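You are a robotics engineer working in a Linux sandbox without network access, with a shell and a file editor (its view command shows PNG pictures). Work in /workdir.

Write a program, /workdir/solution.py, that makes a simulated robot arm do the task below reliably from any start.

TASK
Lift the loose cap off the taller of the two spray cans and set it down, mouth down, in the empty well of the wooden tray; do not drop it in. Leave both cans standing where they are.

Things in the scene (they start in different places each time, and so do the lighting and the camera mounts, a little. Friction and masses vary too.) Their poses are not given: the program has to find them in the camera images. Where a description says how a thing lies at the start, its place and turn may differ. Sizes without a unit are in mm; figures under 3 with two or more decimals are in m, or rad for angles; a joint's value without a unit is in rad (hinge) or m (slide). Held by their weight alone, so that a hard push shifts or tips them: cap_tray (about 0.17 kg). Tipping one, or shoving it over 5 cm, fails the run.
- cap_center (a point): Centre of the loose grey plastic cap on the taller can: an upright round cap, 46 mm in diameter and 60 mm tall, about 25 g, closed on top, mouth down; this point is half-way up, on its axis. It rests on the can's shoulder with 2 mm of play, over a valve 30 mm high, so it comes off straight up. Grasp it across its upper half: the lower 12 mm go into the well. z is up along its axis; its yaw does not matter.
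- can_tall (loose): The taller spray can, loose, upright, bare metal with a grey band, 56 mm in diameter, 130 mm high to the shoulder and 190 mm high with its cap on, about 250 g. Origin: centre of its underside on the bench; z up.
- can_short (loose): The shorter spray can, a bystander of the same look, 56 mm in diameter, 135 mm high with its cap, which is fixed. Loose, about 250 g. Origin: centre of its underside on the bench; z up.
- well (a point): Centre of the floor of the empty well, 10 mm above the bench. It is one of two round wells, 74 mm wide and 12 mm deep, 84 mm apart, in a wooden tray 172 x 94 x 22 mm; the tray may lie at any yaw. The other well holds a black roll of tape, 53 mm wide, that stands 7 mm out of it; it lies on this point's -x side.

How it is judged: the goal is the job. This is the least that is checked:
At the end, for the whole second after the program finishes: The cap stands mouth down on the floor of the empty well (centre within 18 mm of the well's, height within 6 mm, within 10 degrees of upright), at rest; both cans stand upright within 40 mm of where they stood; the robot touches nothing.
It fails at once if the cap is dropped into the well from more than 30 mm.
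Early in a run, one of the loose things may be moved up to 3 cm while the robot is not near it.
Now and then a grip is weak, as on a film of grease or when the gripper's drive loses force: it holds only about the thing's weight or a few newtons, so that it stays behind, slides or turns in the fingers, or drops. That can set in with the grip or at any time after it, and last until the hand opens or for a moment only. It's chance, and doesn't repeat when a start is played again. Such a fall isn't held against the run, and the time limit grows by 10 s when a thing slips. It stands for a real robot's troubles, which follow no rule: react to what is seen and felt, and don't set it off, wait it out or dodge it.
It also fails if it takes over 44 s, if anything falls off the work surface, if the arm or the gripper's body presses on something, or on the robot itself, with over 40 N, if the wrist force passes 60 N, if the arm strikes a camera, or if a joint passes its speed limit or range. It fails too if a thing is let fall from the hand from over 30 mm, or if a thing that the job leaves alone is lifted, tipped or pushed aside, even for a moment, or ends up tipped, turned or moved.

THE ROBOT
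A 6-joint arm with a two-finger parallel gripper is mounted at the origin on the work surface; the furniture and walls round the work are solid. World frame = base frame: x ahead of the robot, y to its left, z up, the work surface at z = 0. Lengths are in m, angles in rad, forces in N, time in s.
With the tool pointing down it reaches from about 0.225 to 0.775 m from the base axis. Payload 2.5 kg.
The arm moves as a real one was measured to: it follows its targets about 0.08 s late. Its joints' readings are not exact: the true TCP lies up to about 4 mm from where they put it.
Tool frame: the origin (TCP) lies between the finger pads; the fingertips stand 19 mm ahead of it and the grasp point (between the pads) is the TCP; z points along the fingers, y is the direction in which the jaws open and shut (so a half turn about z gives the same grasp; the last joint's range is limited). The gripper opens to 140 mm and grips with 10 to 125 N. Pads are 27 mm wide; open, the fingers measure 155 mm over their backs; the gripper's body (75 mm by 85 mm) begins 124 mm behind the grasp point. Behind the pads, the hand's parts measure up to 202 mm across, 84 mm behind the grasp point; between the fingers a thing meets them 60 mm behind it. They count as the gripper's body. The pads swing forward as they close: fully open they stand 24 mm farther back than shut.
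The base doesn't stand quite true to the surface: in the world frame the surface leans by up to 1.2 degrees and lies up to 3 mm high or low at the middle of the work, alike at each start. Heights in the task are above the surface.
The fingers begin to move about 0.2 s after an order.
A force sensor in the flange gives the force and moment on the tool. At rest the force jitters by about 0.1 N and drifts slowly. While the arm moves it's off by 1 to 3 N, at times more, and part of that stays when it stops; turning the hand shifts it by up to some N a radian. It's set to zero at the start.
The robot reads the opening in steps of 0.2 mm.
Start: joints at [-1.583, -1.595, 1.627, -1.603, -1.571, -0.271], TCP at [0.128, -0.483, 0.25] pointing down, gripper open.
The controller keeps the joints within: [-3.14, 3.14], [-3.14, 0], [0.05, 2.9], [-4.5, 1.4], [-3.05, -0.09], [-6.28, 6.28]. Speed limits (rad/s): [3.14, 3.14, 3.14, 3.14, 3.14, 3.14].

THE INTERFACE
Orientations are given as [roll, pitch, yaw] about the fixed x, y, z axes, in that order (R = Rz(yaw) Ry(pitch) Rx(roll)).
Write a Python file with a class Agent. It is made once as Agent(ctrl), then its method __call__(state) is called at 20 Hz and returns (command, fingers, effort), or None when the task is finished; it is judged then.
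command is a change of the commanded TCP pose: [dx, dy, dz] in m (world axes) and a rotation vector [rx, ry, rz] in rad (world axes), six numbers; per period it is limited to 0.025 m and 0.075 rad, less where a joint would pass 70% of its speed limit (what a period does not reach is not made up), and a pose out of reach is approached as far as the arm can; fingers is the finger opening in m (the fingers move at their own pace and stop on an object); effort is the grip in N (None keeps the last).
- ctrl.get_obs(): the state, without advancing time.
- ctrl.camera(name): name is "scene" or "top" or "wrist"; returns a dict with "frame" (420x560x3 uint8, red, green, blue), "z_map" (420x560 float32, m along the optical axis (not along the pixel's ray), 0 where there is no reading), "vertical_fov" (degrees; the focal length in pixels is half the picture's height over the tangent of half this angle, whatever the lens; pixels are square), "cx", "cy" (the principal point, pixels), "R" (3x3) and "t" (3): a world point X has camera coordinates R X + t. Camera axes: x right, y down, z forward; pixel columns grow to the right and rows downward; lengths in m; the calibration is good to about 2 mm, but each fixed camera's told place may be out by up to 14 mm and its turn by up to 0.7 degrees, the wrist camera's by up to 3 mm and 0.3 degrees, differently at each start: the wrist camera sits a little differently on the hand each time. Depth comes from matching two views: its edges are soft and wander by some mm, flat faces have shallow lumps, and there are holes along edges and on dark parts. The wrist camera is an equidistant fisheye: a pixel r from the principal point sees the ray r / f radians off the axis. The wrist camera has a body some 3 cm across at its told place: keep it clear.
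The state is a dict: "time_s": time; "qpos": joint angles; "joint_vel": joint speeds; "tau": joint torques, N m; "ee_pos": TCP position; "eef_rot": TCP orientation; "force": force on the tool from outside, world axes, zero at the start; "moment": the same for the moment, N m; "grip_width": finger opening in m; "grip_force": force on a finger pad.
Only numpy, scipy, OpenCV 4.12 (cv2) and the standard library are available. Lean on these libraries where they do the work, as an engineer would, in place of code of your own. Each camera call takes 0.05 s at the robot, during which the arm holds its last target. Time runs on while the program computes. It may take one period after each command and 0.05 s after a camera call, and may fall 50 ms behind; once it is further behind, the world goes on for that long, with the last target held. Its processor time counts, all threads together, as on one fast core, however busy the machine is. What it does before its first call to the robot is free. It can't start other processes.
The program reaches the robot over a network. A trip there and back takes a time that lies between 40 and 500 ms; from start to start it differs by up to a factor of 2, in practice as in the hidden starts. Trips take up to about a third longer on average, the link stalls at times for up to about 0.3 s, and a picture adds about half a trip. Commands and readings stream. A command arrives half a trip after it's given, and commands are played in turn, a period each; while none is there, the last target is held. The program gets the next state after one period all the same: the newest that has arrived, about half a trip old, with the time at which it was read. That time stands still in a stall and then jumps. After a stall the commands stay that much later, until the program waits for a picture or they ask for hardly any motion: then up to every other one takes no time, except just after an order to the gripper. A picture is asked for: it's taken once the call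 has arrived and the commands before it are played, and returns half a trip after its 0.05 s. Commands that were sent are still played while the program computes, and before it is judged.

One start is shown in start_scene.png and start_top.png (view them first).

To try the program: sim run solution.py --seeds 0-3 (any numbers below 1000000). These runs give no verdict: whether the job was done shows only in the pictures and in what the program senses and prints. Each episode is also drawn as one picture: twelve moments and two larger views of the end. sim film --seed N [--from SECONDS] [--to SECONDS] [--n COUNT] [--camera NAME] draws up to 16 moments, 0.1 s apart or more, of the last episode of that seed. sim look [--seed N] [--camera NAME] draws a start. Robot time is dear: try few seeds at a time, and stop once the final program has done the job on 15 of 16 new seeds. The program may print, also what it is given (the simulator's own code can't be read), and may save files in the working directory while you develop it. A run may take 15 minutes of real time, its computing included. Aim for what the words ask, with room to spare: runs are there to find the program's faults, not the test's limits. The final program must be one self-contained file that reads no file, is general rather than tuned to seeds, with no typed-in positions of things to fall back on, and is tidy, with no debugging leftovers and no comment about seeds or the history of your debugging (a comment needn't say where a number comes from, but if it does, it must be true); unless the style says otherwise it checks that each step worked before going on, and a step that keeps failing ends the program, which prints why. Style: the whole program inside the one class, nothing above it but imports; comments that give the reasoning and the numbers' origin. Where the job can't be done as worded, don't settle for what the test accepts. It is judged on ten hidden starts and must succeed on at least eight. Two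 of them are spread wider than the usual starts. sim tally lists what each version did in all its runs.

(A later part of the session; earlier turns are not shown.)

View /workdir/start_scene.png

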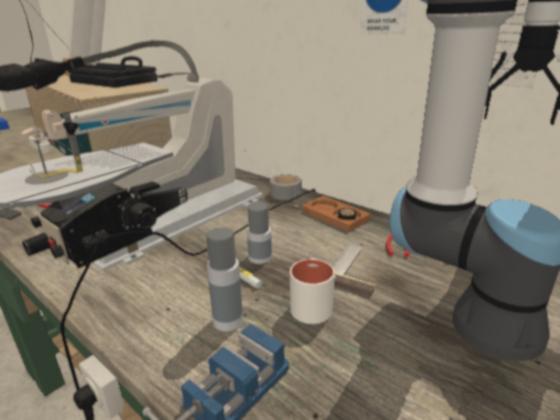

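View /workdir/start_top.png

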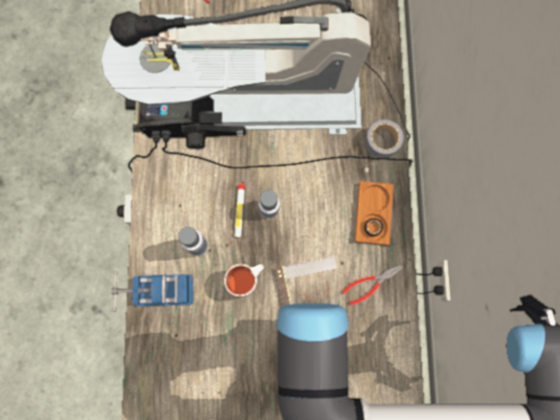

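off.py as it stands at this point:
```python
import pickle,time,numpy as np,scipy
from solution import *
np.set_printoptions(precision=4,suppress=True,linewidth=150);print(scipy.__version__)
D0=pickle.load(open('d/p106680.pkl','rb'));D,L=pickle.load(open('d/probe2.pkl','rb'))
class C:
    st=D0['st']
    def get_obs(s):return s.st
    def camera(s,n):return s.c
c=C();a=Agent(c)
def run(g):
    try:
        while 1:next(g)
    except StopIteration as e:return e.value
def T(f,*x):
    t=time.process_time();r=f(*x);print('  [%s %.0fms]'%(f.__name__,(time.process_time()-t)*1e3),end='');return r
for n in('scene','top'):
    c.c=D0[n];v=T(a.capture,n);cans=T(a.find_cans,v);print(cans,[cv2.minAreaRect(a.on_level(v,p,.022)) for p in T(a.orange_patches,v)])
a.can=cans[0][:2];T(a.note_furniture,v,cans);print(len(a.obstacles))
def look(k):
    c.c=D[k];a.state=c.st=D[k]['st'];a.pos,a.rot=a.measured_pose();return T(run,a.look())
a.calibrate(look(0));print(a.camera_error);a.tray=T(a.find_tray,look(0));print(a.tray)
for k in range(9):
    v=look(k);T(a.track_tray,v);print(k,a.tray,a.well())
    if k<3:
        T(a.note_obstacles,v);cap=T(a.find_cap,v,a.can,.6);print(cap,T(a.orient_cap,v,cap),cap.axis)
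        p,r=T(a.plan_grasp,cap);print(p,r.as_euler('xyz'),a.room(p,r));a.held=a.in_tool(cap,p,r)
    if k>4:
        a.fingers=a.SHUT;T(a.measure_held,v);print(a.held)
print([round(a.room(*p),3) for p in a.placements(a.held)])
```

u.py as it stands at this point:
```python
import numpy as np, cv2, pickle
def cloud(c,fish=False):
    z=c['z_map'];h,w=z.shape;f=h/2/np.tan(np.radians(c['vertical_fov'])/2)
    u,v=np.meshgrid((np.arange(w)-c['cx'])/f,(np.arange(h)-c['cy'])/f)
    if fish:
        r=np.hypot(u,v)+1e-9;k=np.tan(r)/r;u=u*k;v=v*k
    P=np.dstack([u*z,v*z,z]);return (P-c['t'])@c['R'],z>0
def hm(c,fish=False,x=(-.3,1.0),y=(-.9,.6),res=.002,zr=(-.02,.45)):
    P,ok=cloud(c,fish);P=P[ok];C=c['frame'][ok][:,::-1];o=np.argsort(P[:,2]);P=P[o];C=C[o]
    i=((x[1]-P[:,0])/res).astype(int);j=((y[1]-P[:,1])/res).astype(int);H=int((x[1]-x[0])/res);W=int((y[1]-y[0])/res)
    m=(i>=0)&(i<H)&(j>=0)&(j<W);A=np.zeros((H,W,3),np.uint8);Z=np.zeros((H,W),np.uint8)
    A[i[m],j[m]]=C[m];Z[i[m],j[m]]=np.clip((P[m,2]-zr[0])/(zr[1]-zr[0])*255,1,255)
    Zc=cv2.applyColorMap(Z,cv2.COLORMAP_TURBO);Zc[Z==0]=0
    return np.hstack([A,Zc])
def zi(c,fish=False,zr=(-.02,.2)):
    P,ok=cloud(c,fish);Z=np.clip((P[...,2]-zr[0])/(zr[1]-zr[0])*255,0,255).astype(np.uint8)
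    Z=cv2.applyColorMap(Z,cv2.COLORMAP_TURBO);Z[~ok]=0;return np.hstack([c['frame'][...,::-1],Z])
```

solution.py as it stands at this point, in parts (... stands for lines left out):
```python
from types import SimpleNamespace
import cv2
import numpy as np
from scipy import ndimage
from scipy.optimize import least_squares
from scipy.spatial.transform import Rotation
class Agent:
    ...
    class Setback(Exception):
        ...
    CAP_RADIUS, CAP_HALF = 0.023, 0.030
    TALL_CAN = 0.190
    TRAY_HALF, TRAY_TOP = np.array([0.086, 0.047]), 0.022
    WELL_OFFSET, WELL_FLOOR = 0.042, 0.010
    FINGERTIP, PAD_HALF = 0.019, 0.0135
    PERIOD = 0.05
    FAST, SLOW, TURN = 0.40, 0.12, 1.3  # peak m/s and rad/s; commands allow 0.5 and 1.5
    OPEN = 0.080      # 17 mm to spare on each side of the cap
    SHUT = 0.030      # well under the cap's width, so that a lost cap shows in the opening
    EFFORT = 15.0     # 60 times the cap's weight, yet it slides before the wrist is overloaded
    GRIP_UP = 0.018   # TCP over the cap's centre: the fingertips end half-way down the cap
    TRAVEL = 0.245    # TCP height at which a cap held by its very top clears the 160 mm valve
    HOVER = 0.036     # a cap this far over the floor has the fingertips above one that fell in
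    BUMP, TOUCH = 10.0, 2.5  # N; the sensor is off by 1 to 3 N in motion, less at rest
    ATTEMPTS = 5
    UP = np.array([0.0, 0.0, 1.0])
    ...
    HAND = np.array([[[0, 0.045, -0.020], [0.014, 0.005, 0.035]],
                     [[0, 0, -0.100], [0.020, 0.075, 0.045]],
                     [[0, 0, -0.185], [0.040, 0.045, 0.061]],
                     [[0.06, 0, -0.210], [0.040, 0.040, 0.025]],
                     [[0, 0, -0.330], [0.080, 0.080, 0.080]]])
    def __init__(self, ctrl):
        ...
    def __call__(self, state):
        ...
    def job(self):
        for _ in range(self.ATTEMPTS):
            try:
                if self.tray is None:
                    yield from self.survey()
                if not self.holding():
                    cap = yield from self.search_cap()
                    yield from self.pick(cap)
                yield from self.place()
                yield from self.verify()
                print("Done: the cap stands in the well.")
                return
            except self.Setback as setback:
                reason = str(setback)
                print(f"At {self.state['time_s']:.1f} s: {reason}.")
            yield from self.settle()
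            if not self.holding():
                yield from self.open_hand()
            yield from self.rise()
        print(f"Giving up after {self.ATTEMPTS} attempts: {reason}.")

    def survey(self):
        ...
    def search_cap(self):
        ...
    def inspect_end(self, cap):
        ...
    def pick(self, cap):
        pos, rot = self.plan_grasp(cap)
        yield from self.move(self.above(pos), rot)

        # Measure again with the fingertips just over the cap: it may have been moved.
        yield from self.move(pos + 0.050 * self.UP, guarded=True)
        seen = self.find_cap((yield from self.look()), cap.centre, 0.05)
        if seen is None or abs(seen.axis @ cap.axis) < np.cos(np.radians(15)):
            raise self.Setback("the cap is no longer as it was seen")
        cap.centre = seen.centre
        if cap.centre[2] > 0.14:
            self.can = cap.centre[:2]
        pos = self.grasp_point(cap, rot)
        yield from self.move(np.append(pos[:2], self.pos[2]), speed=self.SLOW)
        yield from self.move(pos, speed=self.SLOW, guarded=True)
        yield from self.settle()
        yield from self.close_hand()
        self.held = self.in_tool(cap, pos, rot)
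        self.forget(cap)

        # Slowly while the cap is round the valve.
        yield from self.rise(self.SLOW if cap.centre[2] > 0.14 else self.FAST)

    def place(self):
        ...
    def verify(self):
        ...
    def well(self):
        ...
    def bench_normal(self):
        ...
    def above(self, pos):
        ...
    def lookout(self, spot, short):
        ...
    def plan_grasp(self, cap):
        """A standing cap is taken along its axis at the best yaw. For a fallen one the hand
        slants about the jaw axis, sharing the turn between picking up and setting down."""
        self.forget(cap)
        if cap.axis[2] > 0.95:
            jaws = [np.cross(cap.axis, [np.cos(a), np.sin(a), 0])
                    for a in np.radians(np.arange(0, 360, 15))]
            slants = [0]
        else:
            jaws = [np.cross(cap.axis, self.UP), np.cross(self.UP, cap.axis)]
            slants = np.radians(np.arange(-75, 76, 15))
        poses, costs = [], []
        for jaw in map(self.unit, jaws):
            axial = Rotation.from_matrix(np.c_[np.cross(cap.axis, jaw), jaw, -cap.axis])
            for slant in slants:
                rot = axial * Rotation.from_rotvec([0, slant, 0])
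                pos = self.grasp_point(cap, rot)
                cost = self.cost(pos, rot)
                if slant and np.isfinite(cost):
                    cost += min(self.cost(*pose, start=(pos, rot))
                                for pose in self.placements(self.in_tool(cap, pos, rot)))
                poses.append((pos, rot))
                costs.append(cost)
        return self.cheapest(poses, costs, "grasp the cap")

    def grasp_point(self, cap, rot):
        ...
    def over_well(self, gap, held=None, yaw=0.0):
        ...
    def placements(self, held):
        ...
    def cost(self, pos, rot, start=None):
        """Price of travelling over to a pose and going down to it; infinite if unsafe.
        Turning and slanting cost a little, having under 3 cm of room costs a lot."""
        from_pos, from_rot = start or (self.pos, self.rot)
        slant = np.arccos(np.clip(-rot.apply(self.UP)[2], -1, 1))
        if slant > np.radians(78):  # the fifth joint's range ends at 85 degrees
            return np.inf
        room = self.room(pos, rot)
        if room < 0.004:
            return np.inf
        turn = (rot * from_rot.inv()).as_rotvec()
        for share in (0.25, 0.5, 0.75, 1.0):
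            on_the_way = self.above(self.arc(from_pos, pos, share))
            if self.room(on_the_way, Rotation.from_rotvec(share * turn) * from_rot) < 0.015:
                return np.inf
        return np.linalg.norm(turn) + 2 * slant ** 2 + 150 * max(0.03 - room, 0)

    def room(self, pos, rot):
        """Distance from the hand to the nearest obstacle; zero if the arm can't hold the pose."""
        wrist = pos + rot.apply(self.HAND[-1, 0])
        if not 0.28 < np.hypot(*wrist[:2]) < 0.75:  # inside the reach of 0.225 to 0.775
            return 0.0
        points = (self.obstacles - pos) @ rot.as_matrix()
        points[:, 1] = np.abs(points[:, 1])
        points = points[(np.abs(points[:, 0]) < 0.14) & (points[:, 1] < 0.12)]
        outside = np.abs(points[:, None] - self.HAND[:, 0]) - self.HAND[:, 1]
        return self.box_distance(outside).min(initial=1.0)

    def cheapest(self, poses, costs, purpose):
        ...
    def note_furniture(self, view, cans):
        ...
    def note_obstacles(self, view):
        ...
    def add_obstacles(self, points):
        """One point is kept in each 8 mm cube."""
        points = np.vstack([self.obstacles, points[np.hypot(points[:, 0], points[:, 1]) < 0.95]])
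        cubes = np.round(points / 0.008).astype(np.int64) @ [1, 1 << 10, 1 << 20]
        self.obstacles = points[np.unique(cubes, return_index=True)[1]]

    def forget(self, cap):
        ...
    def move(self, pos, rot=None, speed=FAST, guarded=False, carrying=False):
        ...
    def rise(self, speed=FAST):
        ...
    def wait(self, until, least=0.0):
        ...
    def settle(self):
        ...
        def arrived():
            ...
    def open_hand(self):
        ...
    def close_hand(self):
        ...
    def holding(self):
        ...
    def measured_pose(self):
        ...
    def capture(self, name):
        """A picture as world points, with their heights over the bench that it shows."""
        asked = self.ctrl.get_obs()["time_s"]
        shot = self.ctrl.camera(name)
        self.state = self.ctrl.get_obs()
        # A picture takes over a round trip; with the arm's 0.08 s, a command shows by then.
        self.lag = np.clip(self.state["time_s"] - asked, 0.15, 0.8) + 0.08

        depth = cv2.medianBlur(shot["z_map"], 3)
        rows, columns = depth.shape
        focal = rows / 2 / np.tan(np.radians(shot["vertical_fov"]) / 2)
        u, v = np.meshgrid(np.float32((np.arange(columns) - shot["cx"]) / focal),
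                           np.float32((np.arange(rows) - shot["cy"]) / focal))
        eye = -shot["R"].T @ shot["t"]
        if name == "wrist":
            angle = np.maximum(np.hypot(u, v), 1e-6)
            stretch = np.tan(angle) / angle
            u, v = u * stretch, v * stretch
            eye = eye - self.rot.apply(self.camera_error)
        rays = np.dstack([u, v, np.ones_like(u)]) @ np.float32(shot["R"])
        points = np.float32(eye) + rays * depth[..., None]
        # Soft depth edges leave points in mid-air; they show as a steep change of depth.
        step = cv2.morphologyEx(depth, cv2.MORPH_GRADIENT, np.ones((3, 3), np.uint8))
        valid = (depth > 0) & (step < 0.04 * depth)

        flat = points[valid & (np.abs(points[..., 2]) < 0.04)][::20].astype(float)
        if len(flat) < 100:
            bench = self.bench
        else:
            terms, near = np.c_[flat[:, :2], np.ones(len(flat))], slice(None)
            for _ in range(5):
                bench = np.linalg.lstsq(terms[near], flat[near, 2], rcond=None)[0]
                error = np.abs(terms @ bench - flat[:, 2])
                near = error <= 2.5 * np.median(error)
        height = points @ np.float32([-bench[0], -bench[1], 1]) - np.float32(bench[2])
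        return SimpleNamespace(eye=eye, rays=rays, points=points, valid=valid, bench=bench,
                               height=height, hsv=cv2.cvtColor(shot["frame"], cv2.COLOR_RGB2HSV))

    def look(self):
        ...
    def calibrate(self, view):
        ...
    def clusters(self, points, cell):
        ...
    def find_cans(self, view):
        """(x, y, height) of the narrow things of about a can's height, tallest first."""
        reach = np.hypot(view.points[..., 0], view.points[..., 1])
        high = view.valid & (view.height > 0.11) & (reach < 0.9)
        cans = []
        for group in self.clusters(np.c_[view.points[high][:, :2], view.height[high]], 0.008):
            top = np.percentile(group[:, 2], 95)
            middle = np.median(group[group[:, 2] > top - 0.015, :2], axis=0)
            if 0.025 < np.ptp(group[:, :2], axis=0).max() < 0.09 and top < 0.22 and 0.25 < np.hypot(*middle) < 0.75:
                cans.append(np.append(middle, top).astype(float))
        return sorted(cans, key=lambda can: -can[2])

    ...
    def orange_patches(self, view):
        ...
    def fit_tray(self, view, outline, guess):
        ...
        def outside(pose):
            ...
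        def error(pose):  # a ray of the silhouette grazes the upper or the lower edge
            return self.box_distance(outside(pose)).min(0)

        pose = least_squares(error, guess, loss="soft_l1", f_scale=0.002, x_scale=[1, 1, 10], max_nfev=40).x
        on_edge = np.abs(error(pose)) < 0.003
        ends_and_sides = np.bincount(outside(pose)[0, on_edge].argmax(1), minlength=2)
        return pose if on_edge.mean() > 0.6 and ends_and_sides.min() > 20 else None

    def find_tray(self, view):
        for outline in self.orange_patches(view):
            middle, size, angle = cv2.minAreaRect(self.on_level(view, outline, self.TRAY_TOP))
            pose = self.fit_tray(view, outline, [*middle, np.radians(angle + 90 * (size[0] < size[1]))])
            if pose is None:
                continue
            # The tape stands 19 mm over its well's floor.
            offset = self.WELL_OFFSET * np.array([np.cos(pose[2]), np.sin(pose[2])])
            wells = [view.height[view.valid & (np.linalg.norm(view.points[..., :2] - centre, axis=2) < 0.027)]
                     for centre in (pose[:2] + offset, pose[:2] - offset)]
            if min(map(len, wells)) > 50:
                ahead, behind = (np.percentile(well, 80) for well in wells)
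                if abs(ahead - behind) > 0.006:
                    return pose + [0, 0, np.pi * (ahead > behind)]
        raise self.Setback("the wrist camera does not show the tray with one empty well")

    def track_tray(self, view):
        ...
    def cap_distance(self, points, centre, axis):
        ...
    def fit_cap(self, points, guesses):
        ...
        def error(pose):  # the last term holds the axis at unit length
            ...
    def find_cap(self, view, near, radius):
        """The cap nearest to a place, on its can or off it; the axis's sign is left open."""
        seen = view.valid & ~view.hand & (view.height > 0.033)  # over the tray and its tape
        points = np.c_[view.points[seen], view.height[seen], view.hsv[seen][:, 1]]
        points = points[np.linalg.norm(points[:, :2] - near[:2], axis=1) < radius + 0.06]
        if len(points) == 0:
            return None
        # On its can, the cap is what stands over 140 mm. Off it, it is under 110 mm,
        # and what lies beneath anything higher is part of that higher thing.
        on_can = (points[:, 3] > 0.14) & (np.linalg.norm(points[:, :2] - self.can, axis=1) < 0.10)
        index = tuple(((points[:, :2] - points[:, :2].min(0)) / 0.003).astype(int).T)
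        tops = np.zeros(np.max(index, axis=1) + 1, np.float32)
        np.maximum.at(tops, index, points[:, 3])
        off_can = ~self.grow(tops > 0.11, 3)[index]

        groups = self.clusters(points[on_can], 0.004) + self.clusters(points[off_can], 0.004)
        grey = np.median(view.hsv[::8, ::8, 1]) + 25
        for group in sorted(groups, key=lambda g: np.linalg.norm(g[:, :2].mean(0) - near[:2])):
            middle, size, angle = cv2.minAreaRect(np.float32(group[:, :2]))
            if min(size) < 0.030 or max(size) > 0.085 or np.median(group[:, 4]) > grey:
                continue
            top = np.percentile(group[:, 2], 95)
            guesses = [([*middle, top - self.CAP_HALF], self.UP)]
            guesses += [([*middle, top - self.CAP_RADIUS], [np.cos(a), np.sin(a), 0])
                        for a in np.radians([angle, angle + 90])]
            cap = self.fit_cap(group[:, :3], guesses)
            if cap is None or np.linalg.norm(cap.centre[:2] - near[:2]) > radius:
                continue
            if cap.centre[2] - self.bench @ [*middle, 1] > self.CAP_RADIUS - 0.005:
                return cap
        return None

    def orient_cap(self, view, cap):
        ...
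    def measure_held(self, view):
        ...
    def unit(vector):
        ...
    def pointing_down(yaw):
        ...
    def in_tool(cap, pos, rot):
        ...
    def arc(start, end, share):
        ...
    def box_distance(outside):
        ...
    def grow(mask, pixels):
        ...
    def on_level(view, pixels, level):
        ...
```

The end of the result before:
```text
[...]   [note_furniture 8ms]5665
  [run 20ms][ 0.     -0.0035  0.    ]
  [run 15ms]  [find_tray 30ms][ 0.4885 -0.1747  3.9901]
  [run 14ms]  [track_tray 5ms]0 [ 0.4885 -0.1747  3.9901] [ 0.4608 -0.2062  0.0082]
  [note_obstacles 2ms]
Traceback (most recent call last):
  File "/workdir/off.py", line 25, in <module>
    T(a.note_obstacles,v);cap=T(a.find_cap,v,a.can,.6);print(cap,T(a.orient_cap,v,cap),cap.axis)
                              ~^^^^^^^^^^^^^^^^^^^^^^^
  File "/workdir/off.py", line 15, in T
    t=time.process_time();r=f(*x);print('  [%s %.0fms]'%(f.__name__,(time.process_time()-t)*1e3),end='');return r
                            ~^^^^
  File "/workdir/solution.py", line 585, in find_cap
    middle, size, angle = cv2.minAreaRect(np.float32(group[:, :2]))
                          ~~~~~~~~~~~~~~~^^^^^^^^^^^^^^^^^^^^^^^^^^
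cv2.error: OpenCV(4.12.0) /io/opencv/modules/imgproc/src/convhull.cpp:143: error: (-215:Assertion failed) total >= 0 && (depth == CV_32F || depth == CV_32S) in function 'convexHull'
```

```bash
cd /workdir; wc -l solution.py; sed -i 's/cv2.minAreaRect(np.float32(group\[:, :2\]))/cv2.minAreaRect(np.ascontiguousarray(group[:, :2], np.float32))/' solution.py; OMP_NUM_THREADS=1 OPENBLAS_NUM_THREADS=1 python3 off.py
```

```text
666 solution.py
1.16.1
  [capture 19ms]  [find_cans 12ms]  [orange_patches 2ms][array([ 0.4686, -0.0057,  0.189 ]), array([0.5237, 0.3137, 0.1368])] [((3.2052297592163086, -0.1297951340675354), (0.04553375393152237, 0.3833765387535095), 74.02619934082031), ((0.4721693992614746, -0.1711616814136505), (0.13669927418231964, 0.13450391590595245), 41.790985107421875)]
  [capture 16ms]  [find_cans 9ms]  [orange_patches 2ms][array([0.4541, 0.0001, 0.1913]), array([0.5128, 0.3168, 0.1402])] [((0.4815100431442261, -0.15464206039905548), (0.17519907653331757, 0.10062374919652939), 48.791748046875)]
  [note_furniture 8ms]5665
  [run 20ms][ 0.     -0.0035  0.    ]
  [run 14ms]  [find_tray 30ms][ 0.4885 -0.1747  3.9901]
  [run 14ms]  [track_tray 5ms]0 [ 0.4885 -0.1747  3.9901] [ 0.4608 -0.2062  0.0082]
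  [note_obstacles 2ms]  [find_cap 24ms]  [orient_cap 14ms]namespace(centre=array([ 0.4665, -0.0194,  0.158 ]), axis=array([-0.0187,  0.021 ,  0.9996])) True [-0.0187  0.021   0.9996]
  [plan_grasp 41ms][ 0.4661 -0.019   0.176 ] [ 3.1206 -0.0187  0.0004] 0.044243671685145716
  [run 13ms]  [track_tray 6ms]1 [ 0.4889 -0.178   3.98  ] [ 0.4608 -0.2092  0.0093]
  [note_obstacles 2ms]  [find_cap 19ms]  [orient_cap 9ms]namespace(centre=array([ 0.4657, -0.021 ,  0.1588]), axis=array([-0.014 ,  0.0158,  0.9998])) True [-0.014   0.0158  0.9998]
  [plan_grasp 37ms][ 0.4655 -0.0207  0.1768] [ 3.1258 -0.014   0.0002] 0.04528250825101625
  [run 13ms]  [track_tray 6ms]2 [ 0.4891 -0.1774  3.9866] [ 0.4612 -0.2088  0.01  ]
  [note_obstacles 2ms]  [find_cap 20ms]  [orient_cap 9ms]namespace(centre=array([ 0.4675, -0.0211,  0.1595]), axis=array([-0.013 ,  0.0102,  0.9999])) True [-0.013   0.0102  0.9999]
  [plan_grasp 40ms][ 0.4673 -0.0209  0.1775] [ 3.1314 -0.013   0.0001] 0.04407367396892913
  [run 13ms]  [track_tray 6ms]3 [ 0.4893 -0.1767  3.9838] [ 0.4614 -0.208   0.0102]
  [run 13ms]  [track_tray 7ms]4 [ 0.4892 -0.177   3.9857] [ 0.4613 -0.2084  0.0102]
  [run 14ms]  [track_tray 6ms]5 [ 0.4886 -0.1777  3.99  ] [ 0.4609 -0.2092  0.0099]
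  [measure_held 22ms]namespace(centre=array([-0.0015,  0.0002,  0.018 ]), axis=array([-0.008, -0.   , -1.   ]))
  [run 14ms]  [track_tray 7ms]6 [ 0.4876 -0.1751  3.9806] [ 0.4595 -0.2063  0.0092]
  [measure_held 19ms]namespace(centre=array([-0.0015,  0.0004,  0.018 ]), axis=array([-0.0102, -0.    , -0.9999]))
  [run 13ms]  [track_tray 6ms]7 [ 0.4876 -0.1744  3.9779] [ 0.4594 -0.2055  0.0098]
  [measure_held 17ms]namespace(centre=array([-0.0014,  0.0008,  0.018 ]), axis=array([-0.012 , -0.    , -0.9999]))
  [run 13ms]  [track_tray 6ms]8 [ 0.4878 -0.1743  3.9802] [ 0.4597 -0.2055  0.01  ]
  [measure_held 18ms]namespace(centre=array([-0.0013,  0.0006,  0.018 ]), axis=array([-0.0081, -0.    , -1.    ]))
[np.float64(0.022), np.float64(0.022), np.float64(0.022), np.float64(0.021), np.float64(0.022), np.float64(0.022), np.float64(0.019), np.float64(0.019), np.float64(0.019), np.float64(0.022), np.float64(0.022), np.float64(0.022), np.float64(0.022), np.float64(0.021), np.float64(0.022), np.float64(0.018), np.float64(0.018), np.float64(0.017)]
```

```bash
cd /workdir; python3 - <<'E'
s=open('solution.py').read()
def R(a,b):
    global s
    assert s.count(a)==1,a
    s=s.replace(a,b)
R("valid = (depth > 0) & (step < 0.04 * depth)\n","valid = (depth > 0) & (step < 0.04 * depth)\n        valid &= np.hypot(points[..., 0], points[..., 1]) < 0.95  # all that the hand can get near\n")
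R("np.vstack([self.obstacles, points[np.hypot(points[:, 0], points[:, 1]) < 0.95]])","np.vstack([self.obstacles, points])")
R("""        reach = np.hypot(view.points[..., 0], view.points[..., 1])
        high = view.valid & (view.height > 0.11) & (reach < 0.9)
""","        high = view.valid & (view.height > 0.11)\n")
R("        return self.box_distance(outside).min(initial=1.0)","        # The fingers must work close to things, so their distance counts double.\n        return (self.box_distance(outside) * [2, 1, 1, 1, 1]).min(initial=1.0)")
R("if room < 0.004:","if room < 0.008:")
open('solution.py','w').write(s)
E
cat > wrap.py <<'E'

import pickle
np.set_printoptions(precision=4,suppress=True,linewidth=170)
Base=Agent
class Agent(Base):
    def __init__(s,c):
        s.D=[];s.L=[]
        class P:
            get_obs=staticmethod(c.get_obs)
            def camera(_,n):
                r=c.camera(n);s.D.append(dict(r,st=c.get_obs(),name=n,err=s.camera_error.copy(),can=s.can));return r
        Base.__init__(s,P())
    def __call__(s,st):
        s.L.append((st,s.pos.copy()))
        r=Base.__call__(s,st)
        if r is None: s.dump()
        return r
    def dump(s):
        f='/workdir/d/r%d.pkl'%int(abs(s.D[0]['t'][0])*1e6);pickle.dump((s.D,s.L),open(f,'wb'));print(f,'lag',s.lag)
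    def p(s,*a): print('%.1f'%s.state['time_s'],*a)
    def find_cap(s,*a):
        r=Base.find_cap(s,*a);s.p('cap',r and (r.centre,r.axis),'well',s.well());return r
    def measure_held(s,v):
        Base.measure_held(s,v);s.p('held',s.held.centre,s.held.axis,round(s.state['grip_force'],1))
    def calibrate(s,v):
        Base.calibrate(s,v);s.p('cal',s.camera_error,'can',s.can)
    def cheapest(s,P,C,w):
        r=Base.cheapest(s,P,C,w);s.p(w,r[0],r[1].as_euler('xyz'),'room %.3f'%s.room(*r));return r
    def open_hand(s):
        if s.held: s.p('open gap %.4f'%(s.pos[2]-s.over_well(0)[0][2]),np.array([l[0]['force'][2] for l in s.L[-50::7]]).round(1))
        return (yield from Base.open_hand(s))
E
cat solution.py wrap.py > dev.py; sim run dev.py --seeds 0-3
```

```text
seed 0: ran (20.13 s, 0.38 s of it while the program computed)
  peaks (forces smoothed over 0.04 s; joint_speed as a share of its limit): {'wrist_N': 3.87, 'joint_speed': 0.34}
  printed:
    2.4 cal [ 0.     -0.0008  0.    ] can [0.4443 0.3082]
    5.3 cap (array([0.4349, 0.3124, 0.1591]), array([-0.0124,  0.0082,  0.9999])) well [ 0.4305 -0.1235  0.0126]
    5.3 grasp the cap [0.4347 0.3125 0.1771] [ 3.1283 -0.0067  0.5237] room 0.092
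    6.7 cap (array([0.436 , 0.3124, 0.1593]), array([-0.022 ,  0.0065,  0.9997])) well [ 0.4305 -0.1235  0.0127]
    9.8 held [ 0.0005 -0.0009  0.0181] [-0.0037 -0.     -1.    ] 15.6
    9.8 reach the well [ 0.4299 -0.1241  0.0609] [ 3.1276 -0.005   0.5237] room 0.039
    12.9 held [ 0.0003 -0.001   0.0181] [-0.0042 -0.     -1.    ] 15.6
    14.2 held [ 0.0003 -0.0008  0.0181] [-0.0003 -0.     -1.    ] 15.6
    16.8 open gap -0.0001 [-0.2 -0.2  0.3 -0.7 -0.7 -0.5 -0.3  3.2]
    18.7 cap (array([ 0.4288, -0.124 ,  0.0408]), array([-0.0008,  0.0043,  1.    ])) well [ 0.4289 -0.1215  0.0108]
    Done: the cap stands in the well.
    /workdir/d/r107494.pkl lag 0.4133000000000013
seed 1: ran (16.55 s, 0.28 s of it while the program computed)
  peaks (forces smoothed over 0.04 s; joint_speed as a share of its limit): {'wrist_N': 11.86, 'joint_speed': 0.32}
  printed:
    2.3 cal [ 0.     -0.0035  0.    ] can [0.4541 0.0001]
    4.0 cap (array([ 0.4675, -0.0222,  0.159 ]), array([-0.0112,  0.0128,  0.9999])) well [ 0.4613 -0.2088  0.0096]
    4.0 grasp the cap [ 0.4673 -0.022   0.177 ] [ 3.1288 -0.0112  0.0001] room 0.094
    5.3 cap (array([ 0.4671, -0.0207,  0.1594]), array([-0.0153,  0.0046,  0.9999])) well [ 0.4613 -0.2088  0.01  ]
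    8.2 held [ 0.0003 -0.0002  0.0179] [ 0.0077  0.     -1.    ] 14.9
    8.2 reach the well [ 0.4603 -0.2086  0.0577] [ 3.1331 -0.0187  0.0002] room 0.043
    9.9 held [0.0006 0.0002 0.018 ] [ 0.0035 -0.     -1.    ] 14.9
    11.0 held [ 0.0006 -0.      0.0188] [ 0.0024  0.     -1.    ] 22.0
    13.4 open gap -0.0001 [-0.6 -0.1 -0.4 -0.1  0.1  0.4  1.9 12.2]
    15.1 cap (array([ 0.4583, -0.2078,  0.0394]), array([0.0018, 0.0077, 1.    ])) well [ 0.4598 -0.2062  0.0091]
    Done: the cap stands in the well.
    /workdir/d/r106680.pkl lag 0.30499999999999966
seed 2: ran (33.14 s, 0.24 s of it while the program computed)
  peaks (forces smoothed over 0.04 s; joint_speed as a share of its limit): {'wrist_N': 39.98, 'joint_speed': 0.4}
  printed:
    2.9 cal [ 0.     -0.0014  0.    ] can [0.4094 0.3536]
    5.6 cap (array([0.3996, 0.3517, 0.157 ]), array([-0.0242,  0.0141,  0.9996])) well [ 0.5338 -0.0667  0.0149]
    5.6 grasp the cap [0.3991 0.3519 0.175 ] [ 3.1145 -0.0072  0.7856] room 0.087
    6.9 cap (array([0.4007, 0.3518, 0.1573]), array([-0.0219,  0.0175,  0.9996])) well [ 0.5338 -0.0667  0.0152]
    10.0 held [0.0005 0.0003 0.0183] [-0.0005  0.     -1.    ] 14.9
    10.0 reach the well [ 0.5323 -0.0663  0.0634] [ 3.1188 -0.0049  0.7855] room 0.041
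    13.2 held [ 0.0005 -0.0003  0.0183] [-0.0041  0.     -1.    ] 14.9
    14.4 held [ 0.0003 -0.0002  0.0183] [-0.007  0.    -1.   ] 14.9
    At 15.3 s: the hand met something on its way down.
    20.2 held [-0.0001  0.0002  0.0097] [-0.0134  0.     -0.9999] 14.9
    20.2 reach the well [ 0.534  -0.0694  0.0511] [ 3.1345 -0.0028 -0.2618] room 0.024
    22.2 held [ 0.     -0.0001  0.0098] [-0.0199  0.     -0.9998] 14.9
    23.5 held [ 0.0001 -0.0001  0.0098] [-0.0158  0.     -0.9999] 14.9
    At 24.2 s: the hand met something on its way down.
    29.3 held [-0.001  -0.0002  0.    ] [-0.0146  0.     -0.9999] 14.9
    At 29.3 s: there is no room to reach the well.
    30.3 held [-0.001  -0.0001  0.0001] [-0.0199 -0.     -0.9998] 14.9
    At 30.3 s: there is no room to reach the well.
    31.3 held [-0.0012 -0.0001  0.0001] [-0.0161  0.     -0.9999] 14.9
    At 31.3 s: there is no room to reach the well.
    Giving up after 5 attempts: there is no room to reach the well.
    /workdir/d/r107374.pkl lag 0.33
seed 3: ran (17.61 s, 0.23 s of it while the program computed)
  peaks (forces smoothed over 0.04 s; joint_speed as a share of its limit): {'wrist_N': 6.73, 'joint_speed': 0.3}
  printed:
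    2.4 cal [ 0.     -0.0015  0.    ] can [0.4942 0.0468]
    4.4 cap (array([0.4964, 0.0554, 0.1607]), array([-0.0163,  0.0184,  0.9997])) well [ 0.5441 -0.2263  0.0129]
    4.4 grasp the cap [0.4961 0.0557 0.1787] [ 3.1232 -0.0163  0.0003] room 0.082
    5.7 cap (array([0.4981, 0.0552, 0.1611]), array([-0.0164,  0.0172,  0.9997])) well [ 0.5441 -0.2263  0.0133]
    8.7 held [-0.     -0.0004  0.018 ] [ 0.0049  0.     -1.    ] 14.9
    8.7 reach the well [ 0.5434 -0.2263  0.0613] [ 3.1337 -0.017   0.0003] room 0.041
    10.9 held [ 0.     -0.0006  0.0181] [ 0.0057  0.     -1.    ] 14.9
    12.1 held [ 0.0001 -0.0008  0.0181] [ 0.0053  0.     -1.    ] 14.9
    14.4 open gap -0.0001 [-3.1 -0.7 -0.7 -1.4 -0.8 -1.1 -1.   5.4]
    16.2 cap (array([ 0.5406, -0.2224,  0.0428]), array([-0.015 ,  0.016 ,  0.9998])) well [ 0.5427 -0.2244  0.0127]
    Done: the cap stands in the well.
    /workdir/d/r89845.pkl lag 0.2882999999999995
seed 0 drawn, picture: /workdir/pics/film_6_0.png
seed 1 drawn, picture: /workdir/pics/film_6_1.png
seed 2 drawn, picture: /workdir/pics/film_6_2.png
seed 3 drawn, picture: /workdir/pics/film_6_3.png
4 run
```

```bash
cd /workdir; cat > show.py <<'E'
from u import *
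import sys
D,L=pickle.load(open(sys.argv[1],'rb'));W=[c for c in D if c['name']=='wrist']
I=[]
for c in W[int(sys.argv[2]):int(sys.argv[3])]:
    i=np.ascontiguousarray(c['frame'][...,::-1]);cv2.putText(i,'%.1f'%c['st']['time_s'],(5,25),0,.8,(0,255,255),2);I.append(i)
while len(I)%3:I.append(I[0]*0)
cv2.imwrite('m.png',np.vstack([np.hstack(I[k:k+3]) for k in range(0,len(I),3)]))
E
python3 show.py d/r107374.pkl 1 10
```

View /workdir/m.png

View /workdir/pics/film_6_0.png

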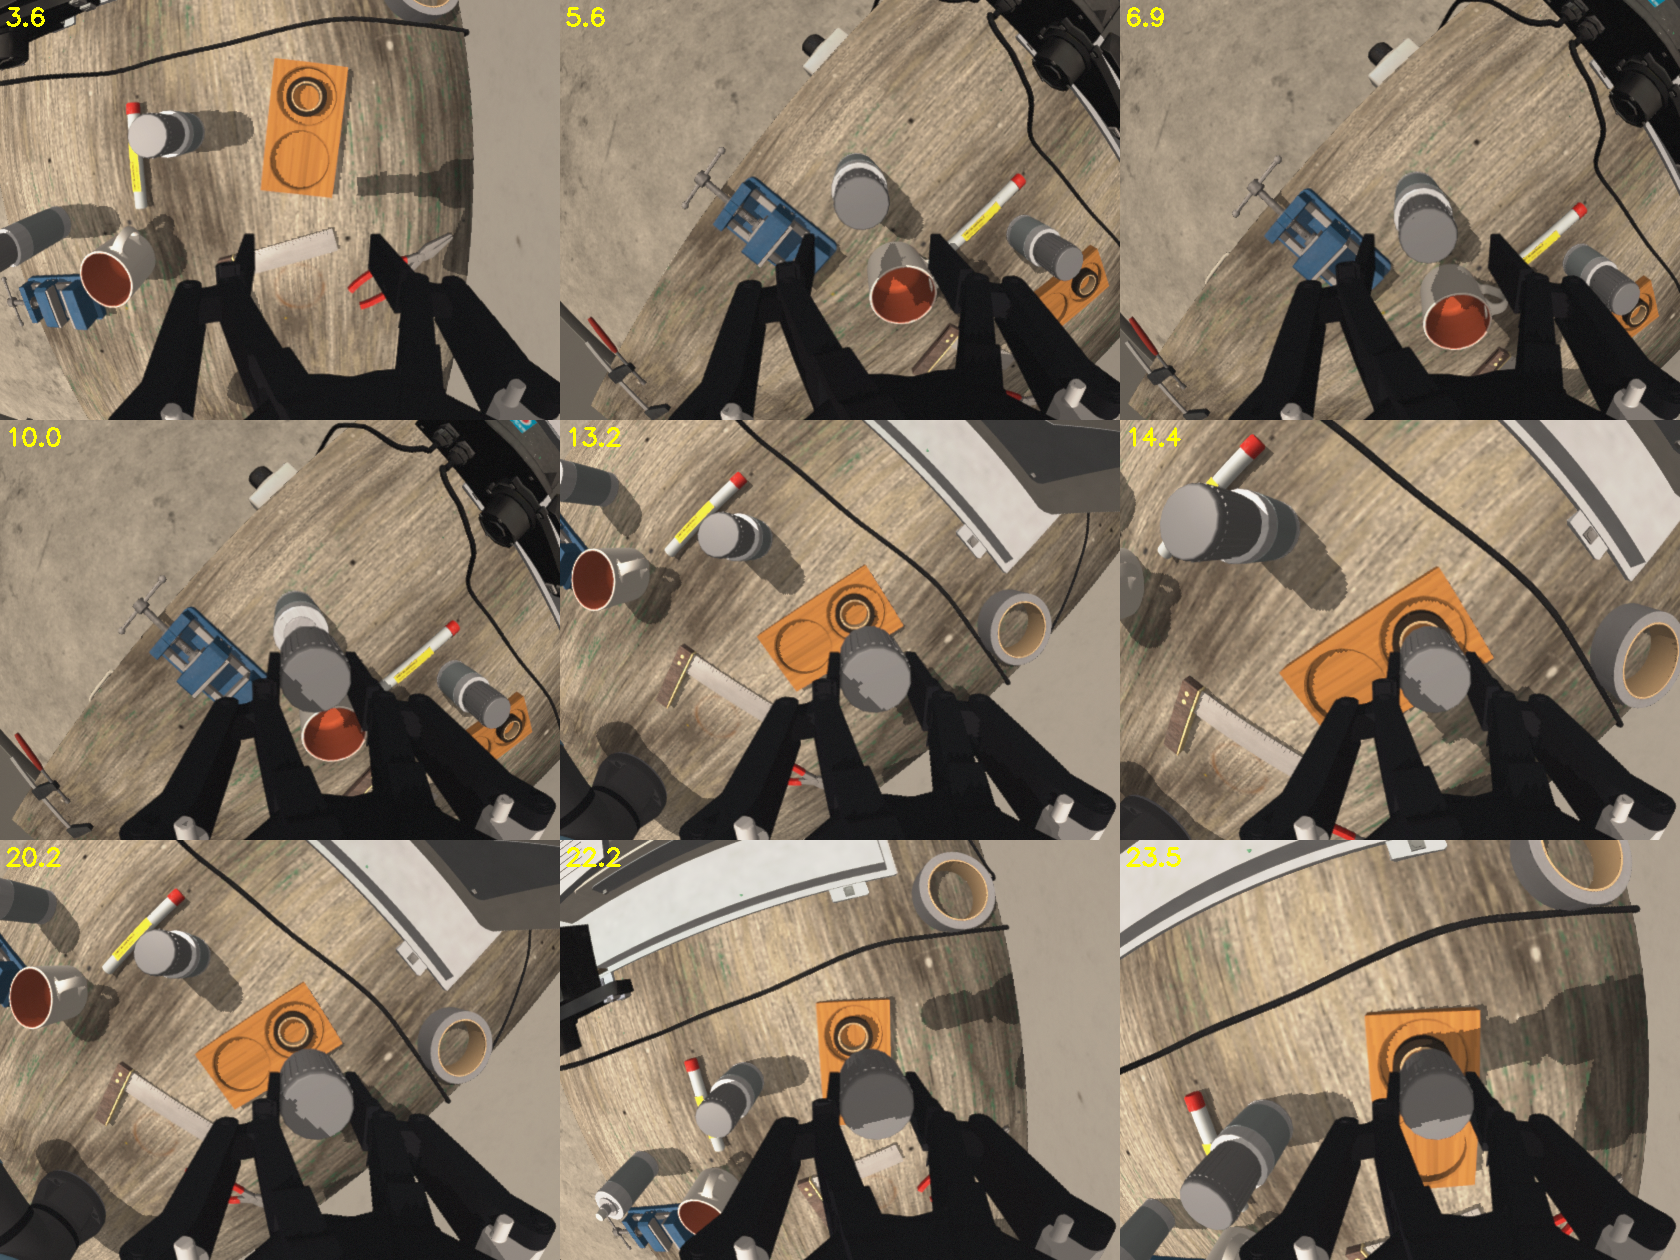

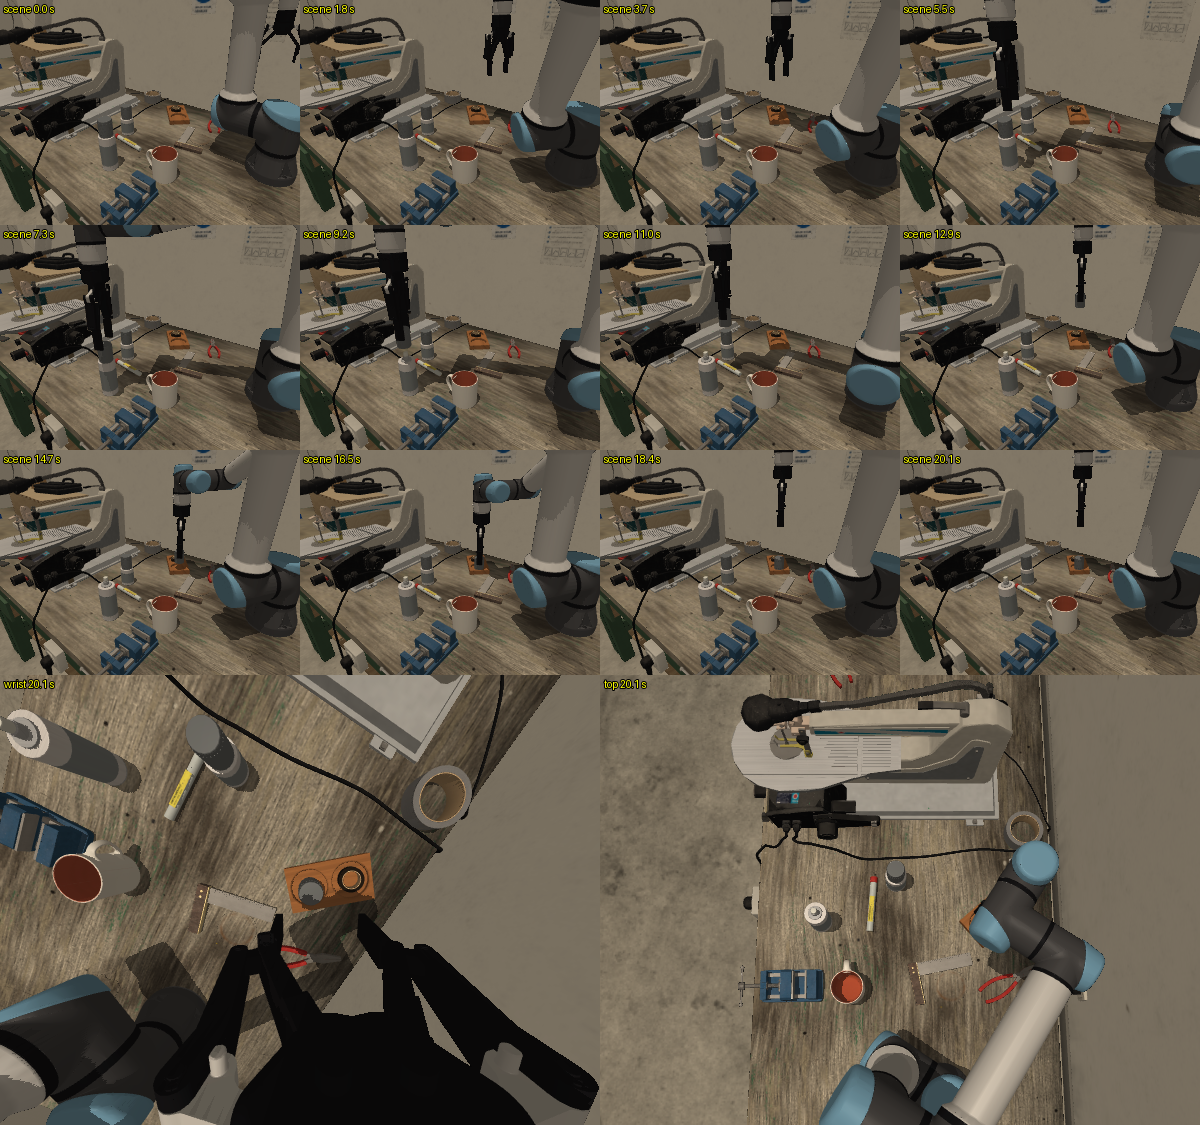

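```bash
cd /workdir; cat > rp.py <<'E'
import pickle,time,numpy as np,glob
from solution import *
from u import zi
np.set_printoptions(precision=4,suppress=True,linewidth=150)
def run(g):
    try:
        while 1:next(g)
    except StopIteration as e:return e.value
class Rp:
    def __init__(s,f):
        s.D,s.L=pickle.load(open(f,'rb'));s.st=s.D[0]['st'];s.a=Agent(s)
    def get_obs(s):return s.st
    def camera(s,n):return s.c
    def look(s,k):
        a=s.a;s.c=s.D[k];a.state=s.st=s.c['st'];a.pos,a.rot=a.measured_pose();a.camera_error=s.c['err'];a.can=s.c['can'];return run(a.look())
E
python3 -c "
from rp import *
r=Rp('d/r107374.pkl');v=r.look(2);a=r.a;a.tray=a.find_tray(v);print(a.tray,a.well())
v=r.look(3);a.track_tray(v);print(a.tray)
cv2.imwrite('m.png',cv2.resize(zi(r.D[2],True,(-.01,.05)),None,fx=1.6,fy=1.6))
for s,p in r.L:
  if 14.9<s['time_s']<15.9: print(round(s['time_s'],2),s['ee_pos'][2].round(4),p[2].round(4),s['force'])
"
```

View /workdir/m.png

```text
[ 0.4928 -0.058   6.0752] [ 0.5338 -0.0667  0.0105]
[ 0.4928 -0.058   6.0752]
14.97 0.091 0.0816 [-2.2507  2.7908  0.3992]
15.02 0.0888 0.0786 [-2.5907  2.5064  0.0565]
15.04 0.0876 0.0757 [-2.4049  2.6625  0.23  ]
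15.11 0.0844 0.0728 [-3.1324  3.2211  0.0984]
15.15 0.0821 0.0701 [-2.292  2.968  0.427]
15.22 0.0783 0.0677 [-1.7385  3.233  -0.7012]
15.26 0.0768 0.0656 [-7.9971  4.3204 35.4979]
15.32 0.0749 0.0656 [-7.1646  4.4544 38.1998]
15.37 0.0727 0.0656 [-5.5084  4.7826 38.009 ]
15.41 0.0708 0.0656 [-4.4607  4.0134 38.4645]
15.46 0.0692 0.0656 [-4.3768  4.3321 37.8512]
15.52 0.0687 0.0656 [-5.5198  4.506  41.5485]
15.56 0.0687 0.0656 [-6.2308  4.8378 40.9176]
15.61 0.0687 0.0656 [-5.9688  4.9324 40.5718]
15.67 0.0687 0.0656 [-5.5564  4.999  40.3919]
15.7 0.0687 0.0656 [-5.6967  4.796  40.247 ]
15.76 0.0687 0.0656 [-5.8241  4.9327 40.2703]
15.79 0.0687 0.0656 [-5.8591  4.6989 40.2468]
15.86 0.0687 0.0656 [-5.9574  4.8478 40.172 ]
```

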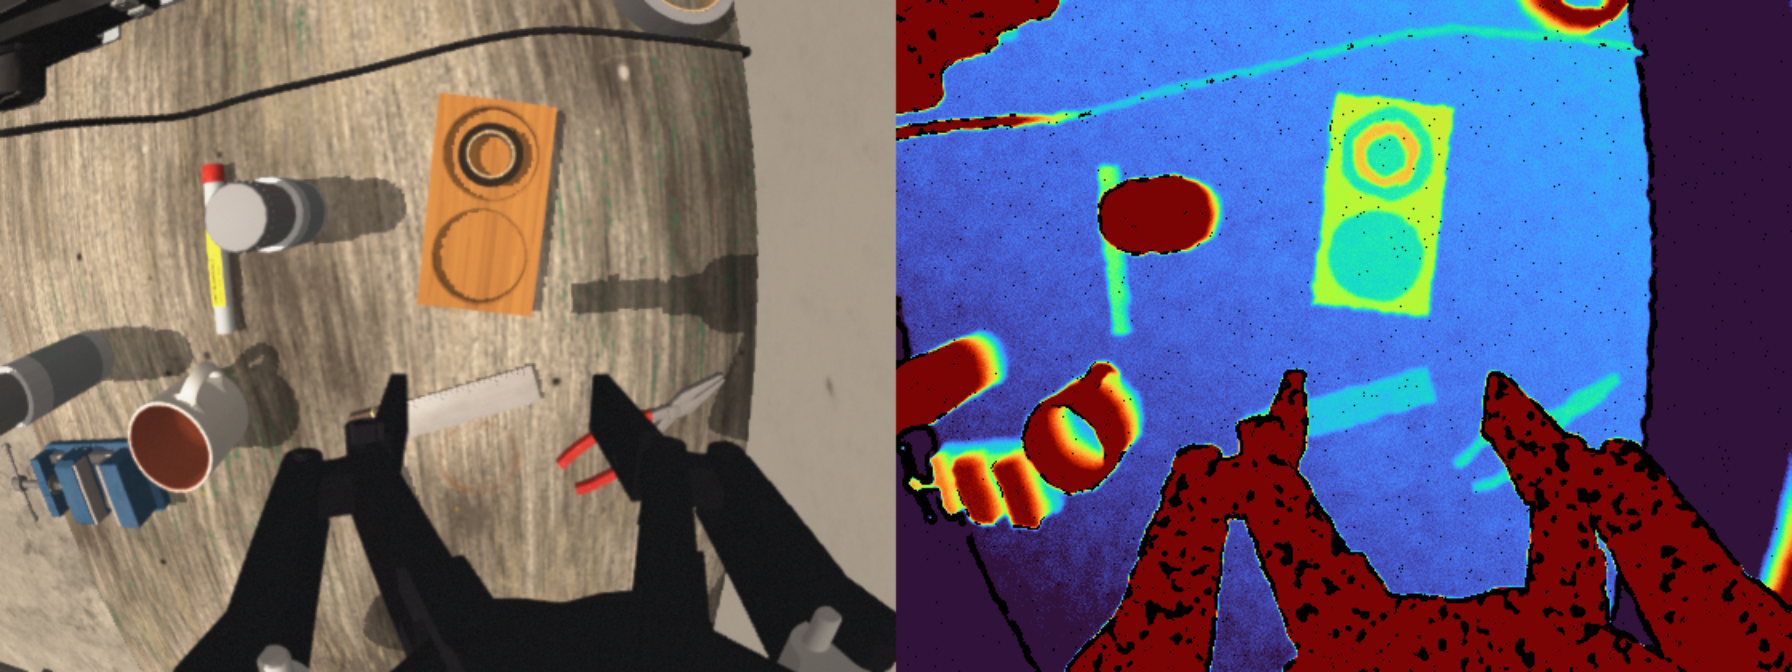

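```bash
cd /workdir; cat > ed.py <<'E'
s=open('solution.py').read()
def R(a,b):
    global s
    assert s.count(a)==1,a
    s=s.replace(a,b);open('solution.py','w').write(s)
E
python3 - <<'E'
from ed import R
R("""            wells = [view.height[view.valid & (np.linalg.norm(view.points[..., :2] - centre, axis=2) < 0.027)]
""","""            wells = [heights[np.linalg.norm(points - centre, axis=1) < 0.027]
""")
R("""    def find_tray(self, view):
""","""    def find_tray(self, view):
        low = view.valid & (view.height < 0.04)  # leaves out the hand over the tray
        points, heights = view.points[low][:, :2], view.height[low]
""")
R("""            yield from self.settle()
            if not self.holding():
""","""            if not self.holding():
""")
R("""        self.forget(cap)
        if cap.axis[2] > 0.95:
""","""        self.forget(cap)
        if cap.axis @ self.bench_normal() > np.cos(np.radians(3)):
            cap.axis = self.bench_normal()  # it stands square, and the bench is measured better
        if cap.axis[2] > 0.95:
""")
E
cat solution.py wrap.py > dev.py; sim run dev.py --seeds 2,4,5,6,7,8 || sim run dev.py --seeds 4-8
```

```text
seed 2: ran (20.14 s, 0.24 s of it while the program computed)
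  peaks (forces smoothed over 0.04 s; joint_speed as a share of its limit): {'wrist_N': 5.99, 'joint_speed': 0.34}
  printed:
    2.9 cal [ 0.     -0.0014  0.    ] can [0.4094 0.3536]
    5.6 cap (array([0.3996, 0.3517, 0.157 ]), array([-0.0242,  0.0141,  0.9996])) well [ 0.4517 -0.0494  0.0131]
    5.6 grasp the cap [0.3992 0.3519 0.175 ] [ 3.1191 -0.0049  0.7855] room 0.087
    6.9 cap (array([0.401 , 0.3515, 0.1574]), array([-0.02  ,  0.0185,  0.9996])) well [ 0.4517 -0.0494  0.0133]
    10.0 held [0.0007 0.0006 0.0182] [-0.0087  0.     -1.    ] 14.9
    10.0 reach the well [ 0.4499 -0.0487  0.0616] [3.1187 0.0034 0.7853] room 0.049
    13.0 held [ 0.0003 -0.0003  0.0182] [-0.0002  0.     -1.    ] 14.9
    14.3 held [ 0.0004 -0.0003  0.0182] [-0.0071 -0.     -1.    ] 14.9
    16.8 open gap -0.0001 [-0.6 -0.   0.1 -0.   0.6  0.9  0.3  6. ]
    18.7 cap (array([ 0.4534, -0.0542,  0.0397]), array([-0.0135,  0.0087,  0.9999])) well [ 0.4529 -0.0509  0.0097]
    Done: the cap stands in the well.
    /workdir/d/r107374.pkl lag 0.33
seed 4: ran (19.55 s, 0.22 s of it while the program computed)
  peaks (forces smoothed over 0.04 s; joint_speed as a share of its limit): {'wrist_N': 6.17, 'joint_speed': 0.33}
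  printed:
    2.4 cal [ 0.     -0.0014  0.    ] can [0.487  0.2857]
    5.2 cap (array([0.5023, 0.2836, 0.1567]), array([-0.0191,  0.0004,  0.9998])) well [ 0.4728 -0.1818  0.0109]
    5.2 grasp the cap [0.502  0.2838 0.1747] [ 3.1249 -0.0075  0.5237] room 0.088
    6.4 cap (array([0.5032, 0.284 , 0.1571]), array([-0.0132,  0.021 ,  0.9997])) well [ 0.4728 -0.1818  0.0112]
    9.3 held [-0.     -0.001   0.0181] [-0.0056 -0.     -1.    ] 14.9
    9.3 reach the well [ 0.4727 -0.1821  0.0593] [ 3.1248 -0.0021  0.5236] room 0.045
    12.6 held [-0.     -0.0006  0.018 ] [-0.0014  0.     -1.    ] 14.9
    13.8 held [-0.0001 -0.0005  0.0181] [-0.0087 -0.     -1.    ] 14.9
    16.4 open gap -0.0001 [-0.1 -0.6  0.7 -0.3 -0.1  0.3  0.5  6.2]
    18.1 cap (array([ 0.4713, -0.1839,  0.0379]), array([-0.0139, -0.0046,  0.9999])) well [ 0.4723 -0.1818  0.0079]
    Done: the cap stands in the well.
    /workdir/d/r119404.pkl lag 0.28840000000000104
seed 5: ran (17.52 s, 0.24 s of it while the program computed)
  peaks (forces smoothed over 0.04 s; joint_speed as a share of its limit): {'wrist_N': 6.72, 'joint_speed': 0.32}
  printed:
    2.4 cal [ 0.     -0.0007  0.    ] can [0.4041 0.0896]
    4.5 cap (array([0.4097, 0.0917, 0.1564]), array([-0.0154,  0.0084,  0.9998])) well [ 0.499  -0.1607  0.0099]
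    4.5 grasp the cap [0.4094 0.0919 0.1744] [ 3.1279 -0.0105  0.2619] room 0.089
    5.8 cap (array([0.4108, 0.093 , 0.1568]), array([-0.0179,  0.0128,  0.9998])) well [ 0.499  -0.1607  0.0103]
    8.8 held [ 0.0001 -0.0007  0.0181] [-0.0008 -0.     -1.    ] 16.0
    8.8 reach the well [ 0.4985 -0.1608  0.0583] [ 3.1275 -0.01    0.2619] room 0.042
    10.9 held [ 0.0002 -0.      0.0181] [-0.004  0.    -1.   ] 16.0
    12.1 held [0.0005 0.0001 0.0181] [-0.0036  0.     -1.    ] 16.0
    14.4 open gap -0.0001 [-0.9 -0.2 -0.1 -0.4 -0.4 -0.3  0.2  6.5]
    16.1 cap (array([ 0.4945, -0.1587,  0.0393]), array([-0.0267,  0.0232,  0.9994])) well [ 0.4978 -0.1579  0.0091]
    Done: the cap stands in the well.
    /workdir/d/r106170.pkl lag 0.2800000000000011
seed 6: ran (20.0 s, 0.21 s of it while the program computed)
  peaks (forces smoothed over 0.04 s; joint_speed as a share of its limit): {'wrist_N': 5.1, 'joint_speed': 0.3}
  printed:
    2.4 cal [ 0.     -0.0008  0.    ] can [0.4923 0.3622]
    5.4 cap (array([0.5029, 0.3736, 0.1609]), array([-0.0238,  0.0148,  0.9996])) well [ 0.55   -0.1793  0.0171]
    5.4 grasp the cap [0.5027 0.3738 0.1789] [ 3.125  -0.0082  0.5237] room 0.120
    6.7 cap (array([0.5054, 0.3712, 0.1615]), array([-0.023 ,  0.0086,  0.9997])) well [ 0.55   -0.1793  0.0174]
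    9.6 held [-0.0002 -0.0001  0.0182] [-0.0022 -0.     -1.    ] 15.0
    9.6 reach the well [ 0.5496 -0.1788  0.0656] [ 3.125  -0.0066  0.5237] room 0.041
    13.3 held [-0.0001  0.      0.0182] [-0.0018 -0.     -1.    ] 15.0
    14.4 held [-0.0002 -0.      0.0182] [-0.0046 -0.     -1.    ] 15.0
    16.9 open gap -0.0001 [-0.2  0.   0.4 -0.6 -0.3 -0.3  0.   4.7]
    18.6 cap (array([ 0.5458, -0.177 ,  0.0441]), array([-0.0034,  0.0011,  1.    ])) well [ 0.5478 -0.1752  0.014 ]
    Done: the cap stands in the well.
    /workdir/d/r51346.pkl lag 0.2717000000000009
seed 7: ran (18.01 s, 0.2 s of it while the program computed)
  peaks (forces smoothed over 0.04 s; joint_speed as a share of its limit): {'wrist_N': 5.46, 'joint_speed': 0.33}
  printed:
    2.5 cal [ 0.     -0.0022  0.    ] can [0.4802 0.1134]
    4.6 cap (array([0.4797, 0.1083, 0.1603]), array([-0.0108,  0.0148,  0.9998])) well [ 0.4611 -0.1457  0.013 ]
    4.6 grasp the cap [0.4795 0.1085 0.1783] [ 3.127  -0.0078  0.2619] room 0.091
    5.8 cap (array([0.4806, 0.1099, 0.1606]), array([-0.0138,  0.0161,  0.9998])) well [ 0.4611 -0.1457  0.0133]
    9.0 held [ 0.0004 -0.      0.0181] [-0.007  0.    -1.   ] 14.9
    9.0 reach the well [ 0.4603 -0.1453  0.0614] [ 3.1267 -0.0011  0.2618] room 0.046
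    11.1 held [0.0004 0.0004 0.0181] [-0.0071  0.     -1.    ] 14.9
    12.4 held [ 0.0003 -0.0001  0.0182] [-0.0035  0.     -1.    ] 14.9
    14.8 open gap -0.0001 [-1.5  0.1  0.7 -0.5 -0.  -0.1 -0.3  5.2]
    16.6 cap (array([ 0.4558, -0.1439,  0.0411]), array([-0.0186,  0.0159,  0.9997])) well [ 0.4587 -0.1437  0.011 ]
    Done: the cap stands in the well.
    /workdir/d/r72560.pkl lag 0.30500000000000144
seed 8: ran (19.87 s, 0.24 s of it while the program computed)
  peaks (forces smoothed over 0.04 s; joint_speed as a share of its limit): {'wrist_N': 8.53, 'joint_speed': 0.31}
  printed:
    2.9 cal [ 0.     -0.0029  0.    ] can [0.3807 0.273 ]
    5.3 cap (array([0.3832, 0.2838, 0.1584]), array([-0.0207,  0.0191,  0.9996])) well [ 0.528  -0.0881  0.0166]
    5.3 grasp the cap [0.3829 0.284  0.1764] [ 3.121  -0.0082  0.5238] room 0.084
    6.7 cap (array([0.3846, 0.2844, 0.1588]), array([-0.013 ,  0.0151,  0.9998])) well [ 0.528  -0.0881  0.017 ]
    9.8 held [0.0002 0.0002 0.0182] [-0.0047 -0.     -1.    ] 15.7
    9.8 reach the well [ 0.527  -0.0873  0.0653] [ 3.1208 -0.0036  0.5237] room 0.042
    12.7 held [0.0003 0.0008 0.0183] [-0.0015  0.     -1.    ] 15.7
    13.9 held [0.0004 0.0006 0.0183] [ 0.0007  0.     -1.    ] 15.7
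    16.6 open gap -0.0008 [ 0.1  0.  -2.1  0.4  0.2  0.6  0.4  8.7]
    18.5 cap (array([ 0.5235, -0.088 ,  0.0433]), array([-0.0107,  0.0107,  0.9999])) well [ 0.526  -0.0873  0.0135]
    Done: the cap stands in the well.
    /workdir/d/r119392.pkl lag 0.3133999999999996
seed 2 drawn, picture: /workdir/pics/film_12_2.png
seed 4 drawn, picture: /workdir/pics/film_12_4.png
seed 5 drawn, picture: /workdir/pics/film_12_5.png
seed 6 drawn, picture: /workdir/pics/film_12_6.png
seed 7 drawn, picture: /workdir/pics/film_12_7.png
seed 8 drawn, picture: /workdir/pics/film_12_8.png
6 run
```

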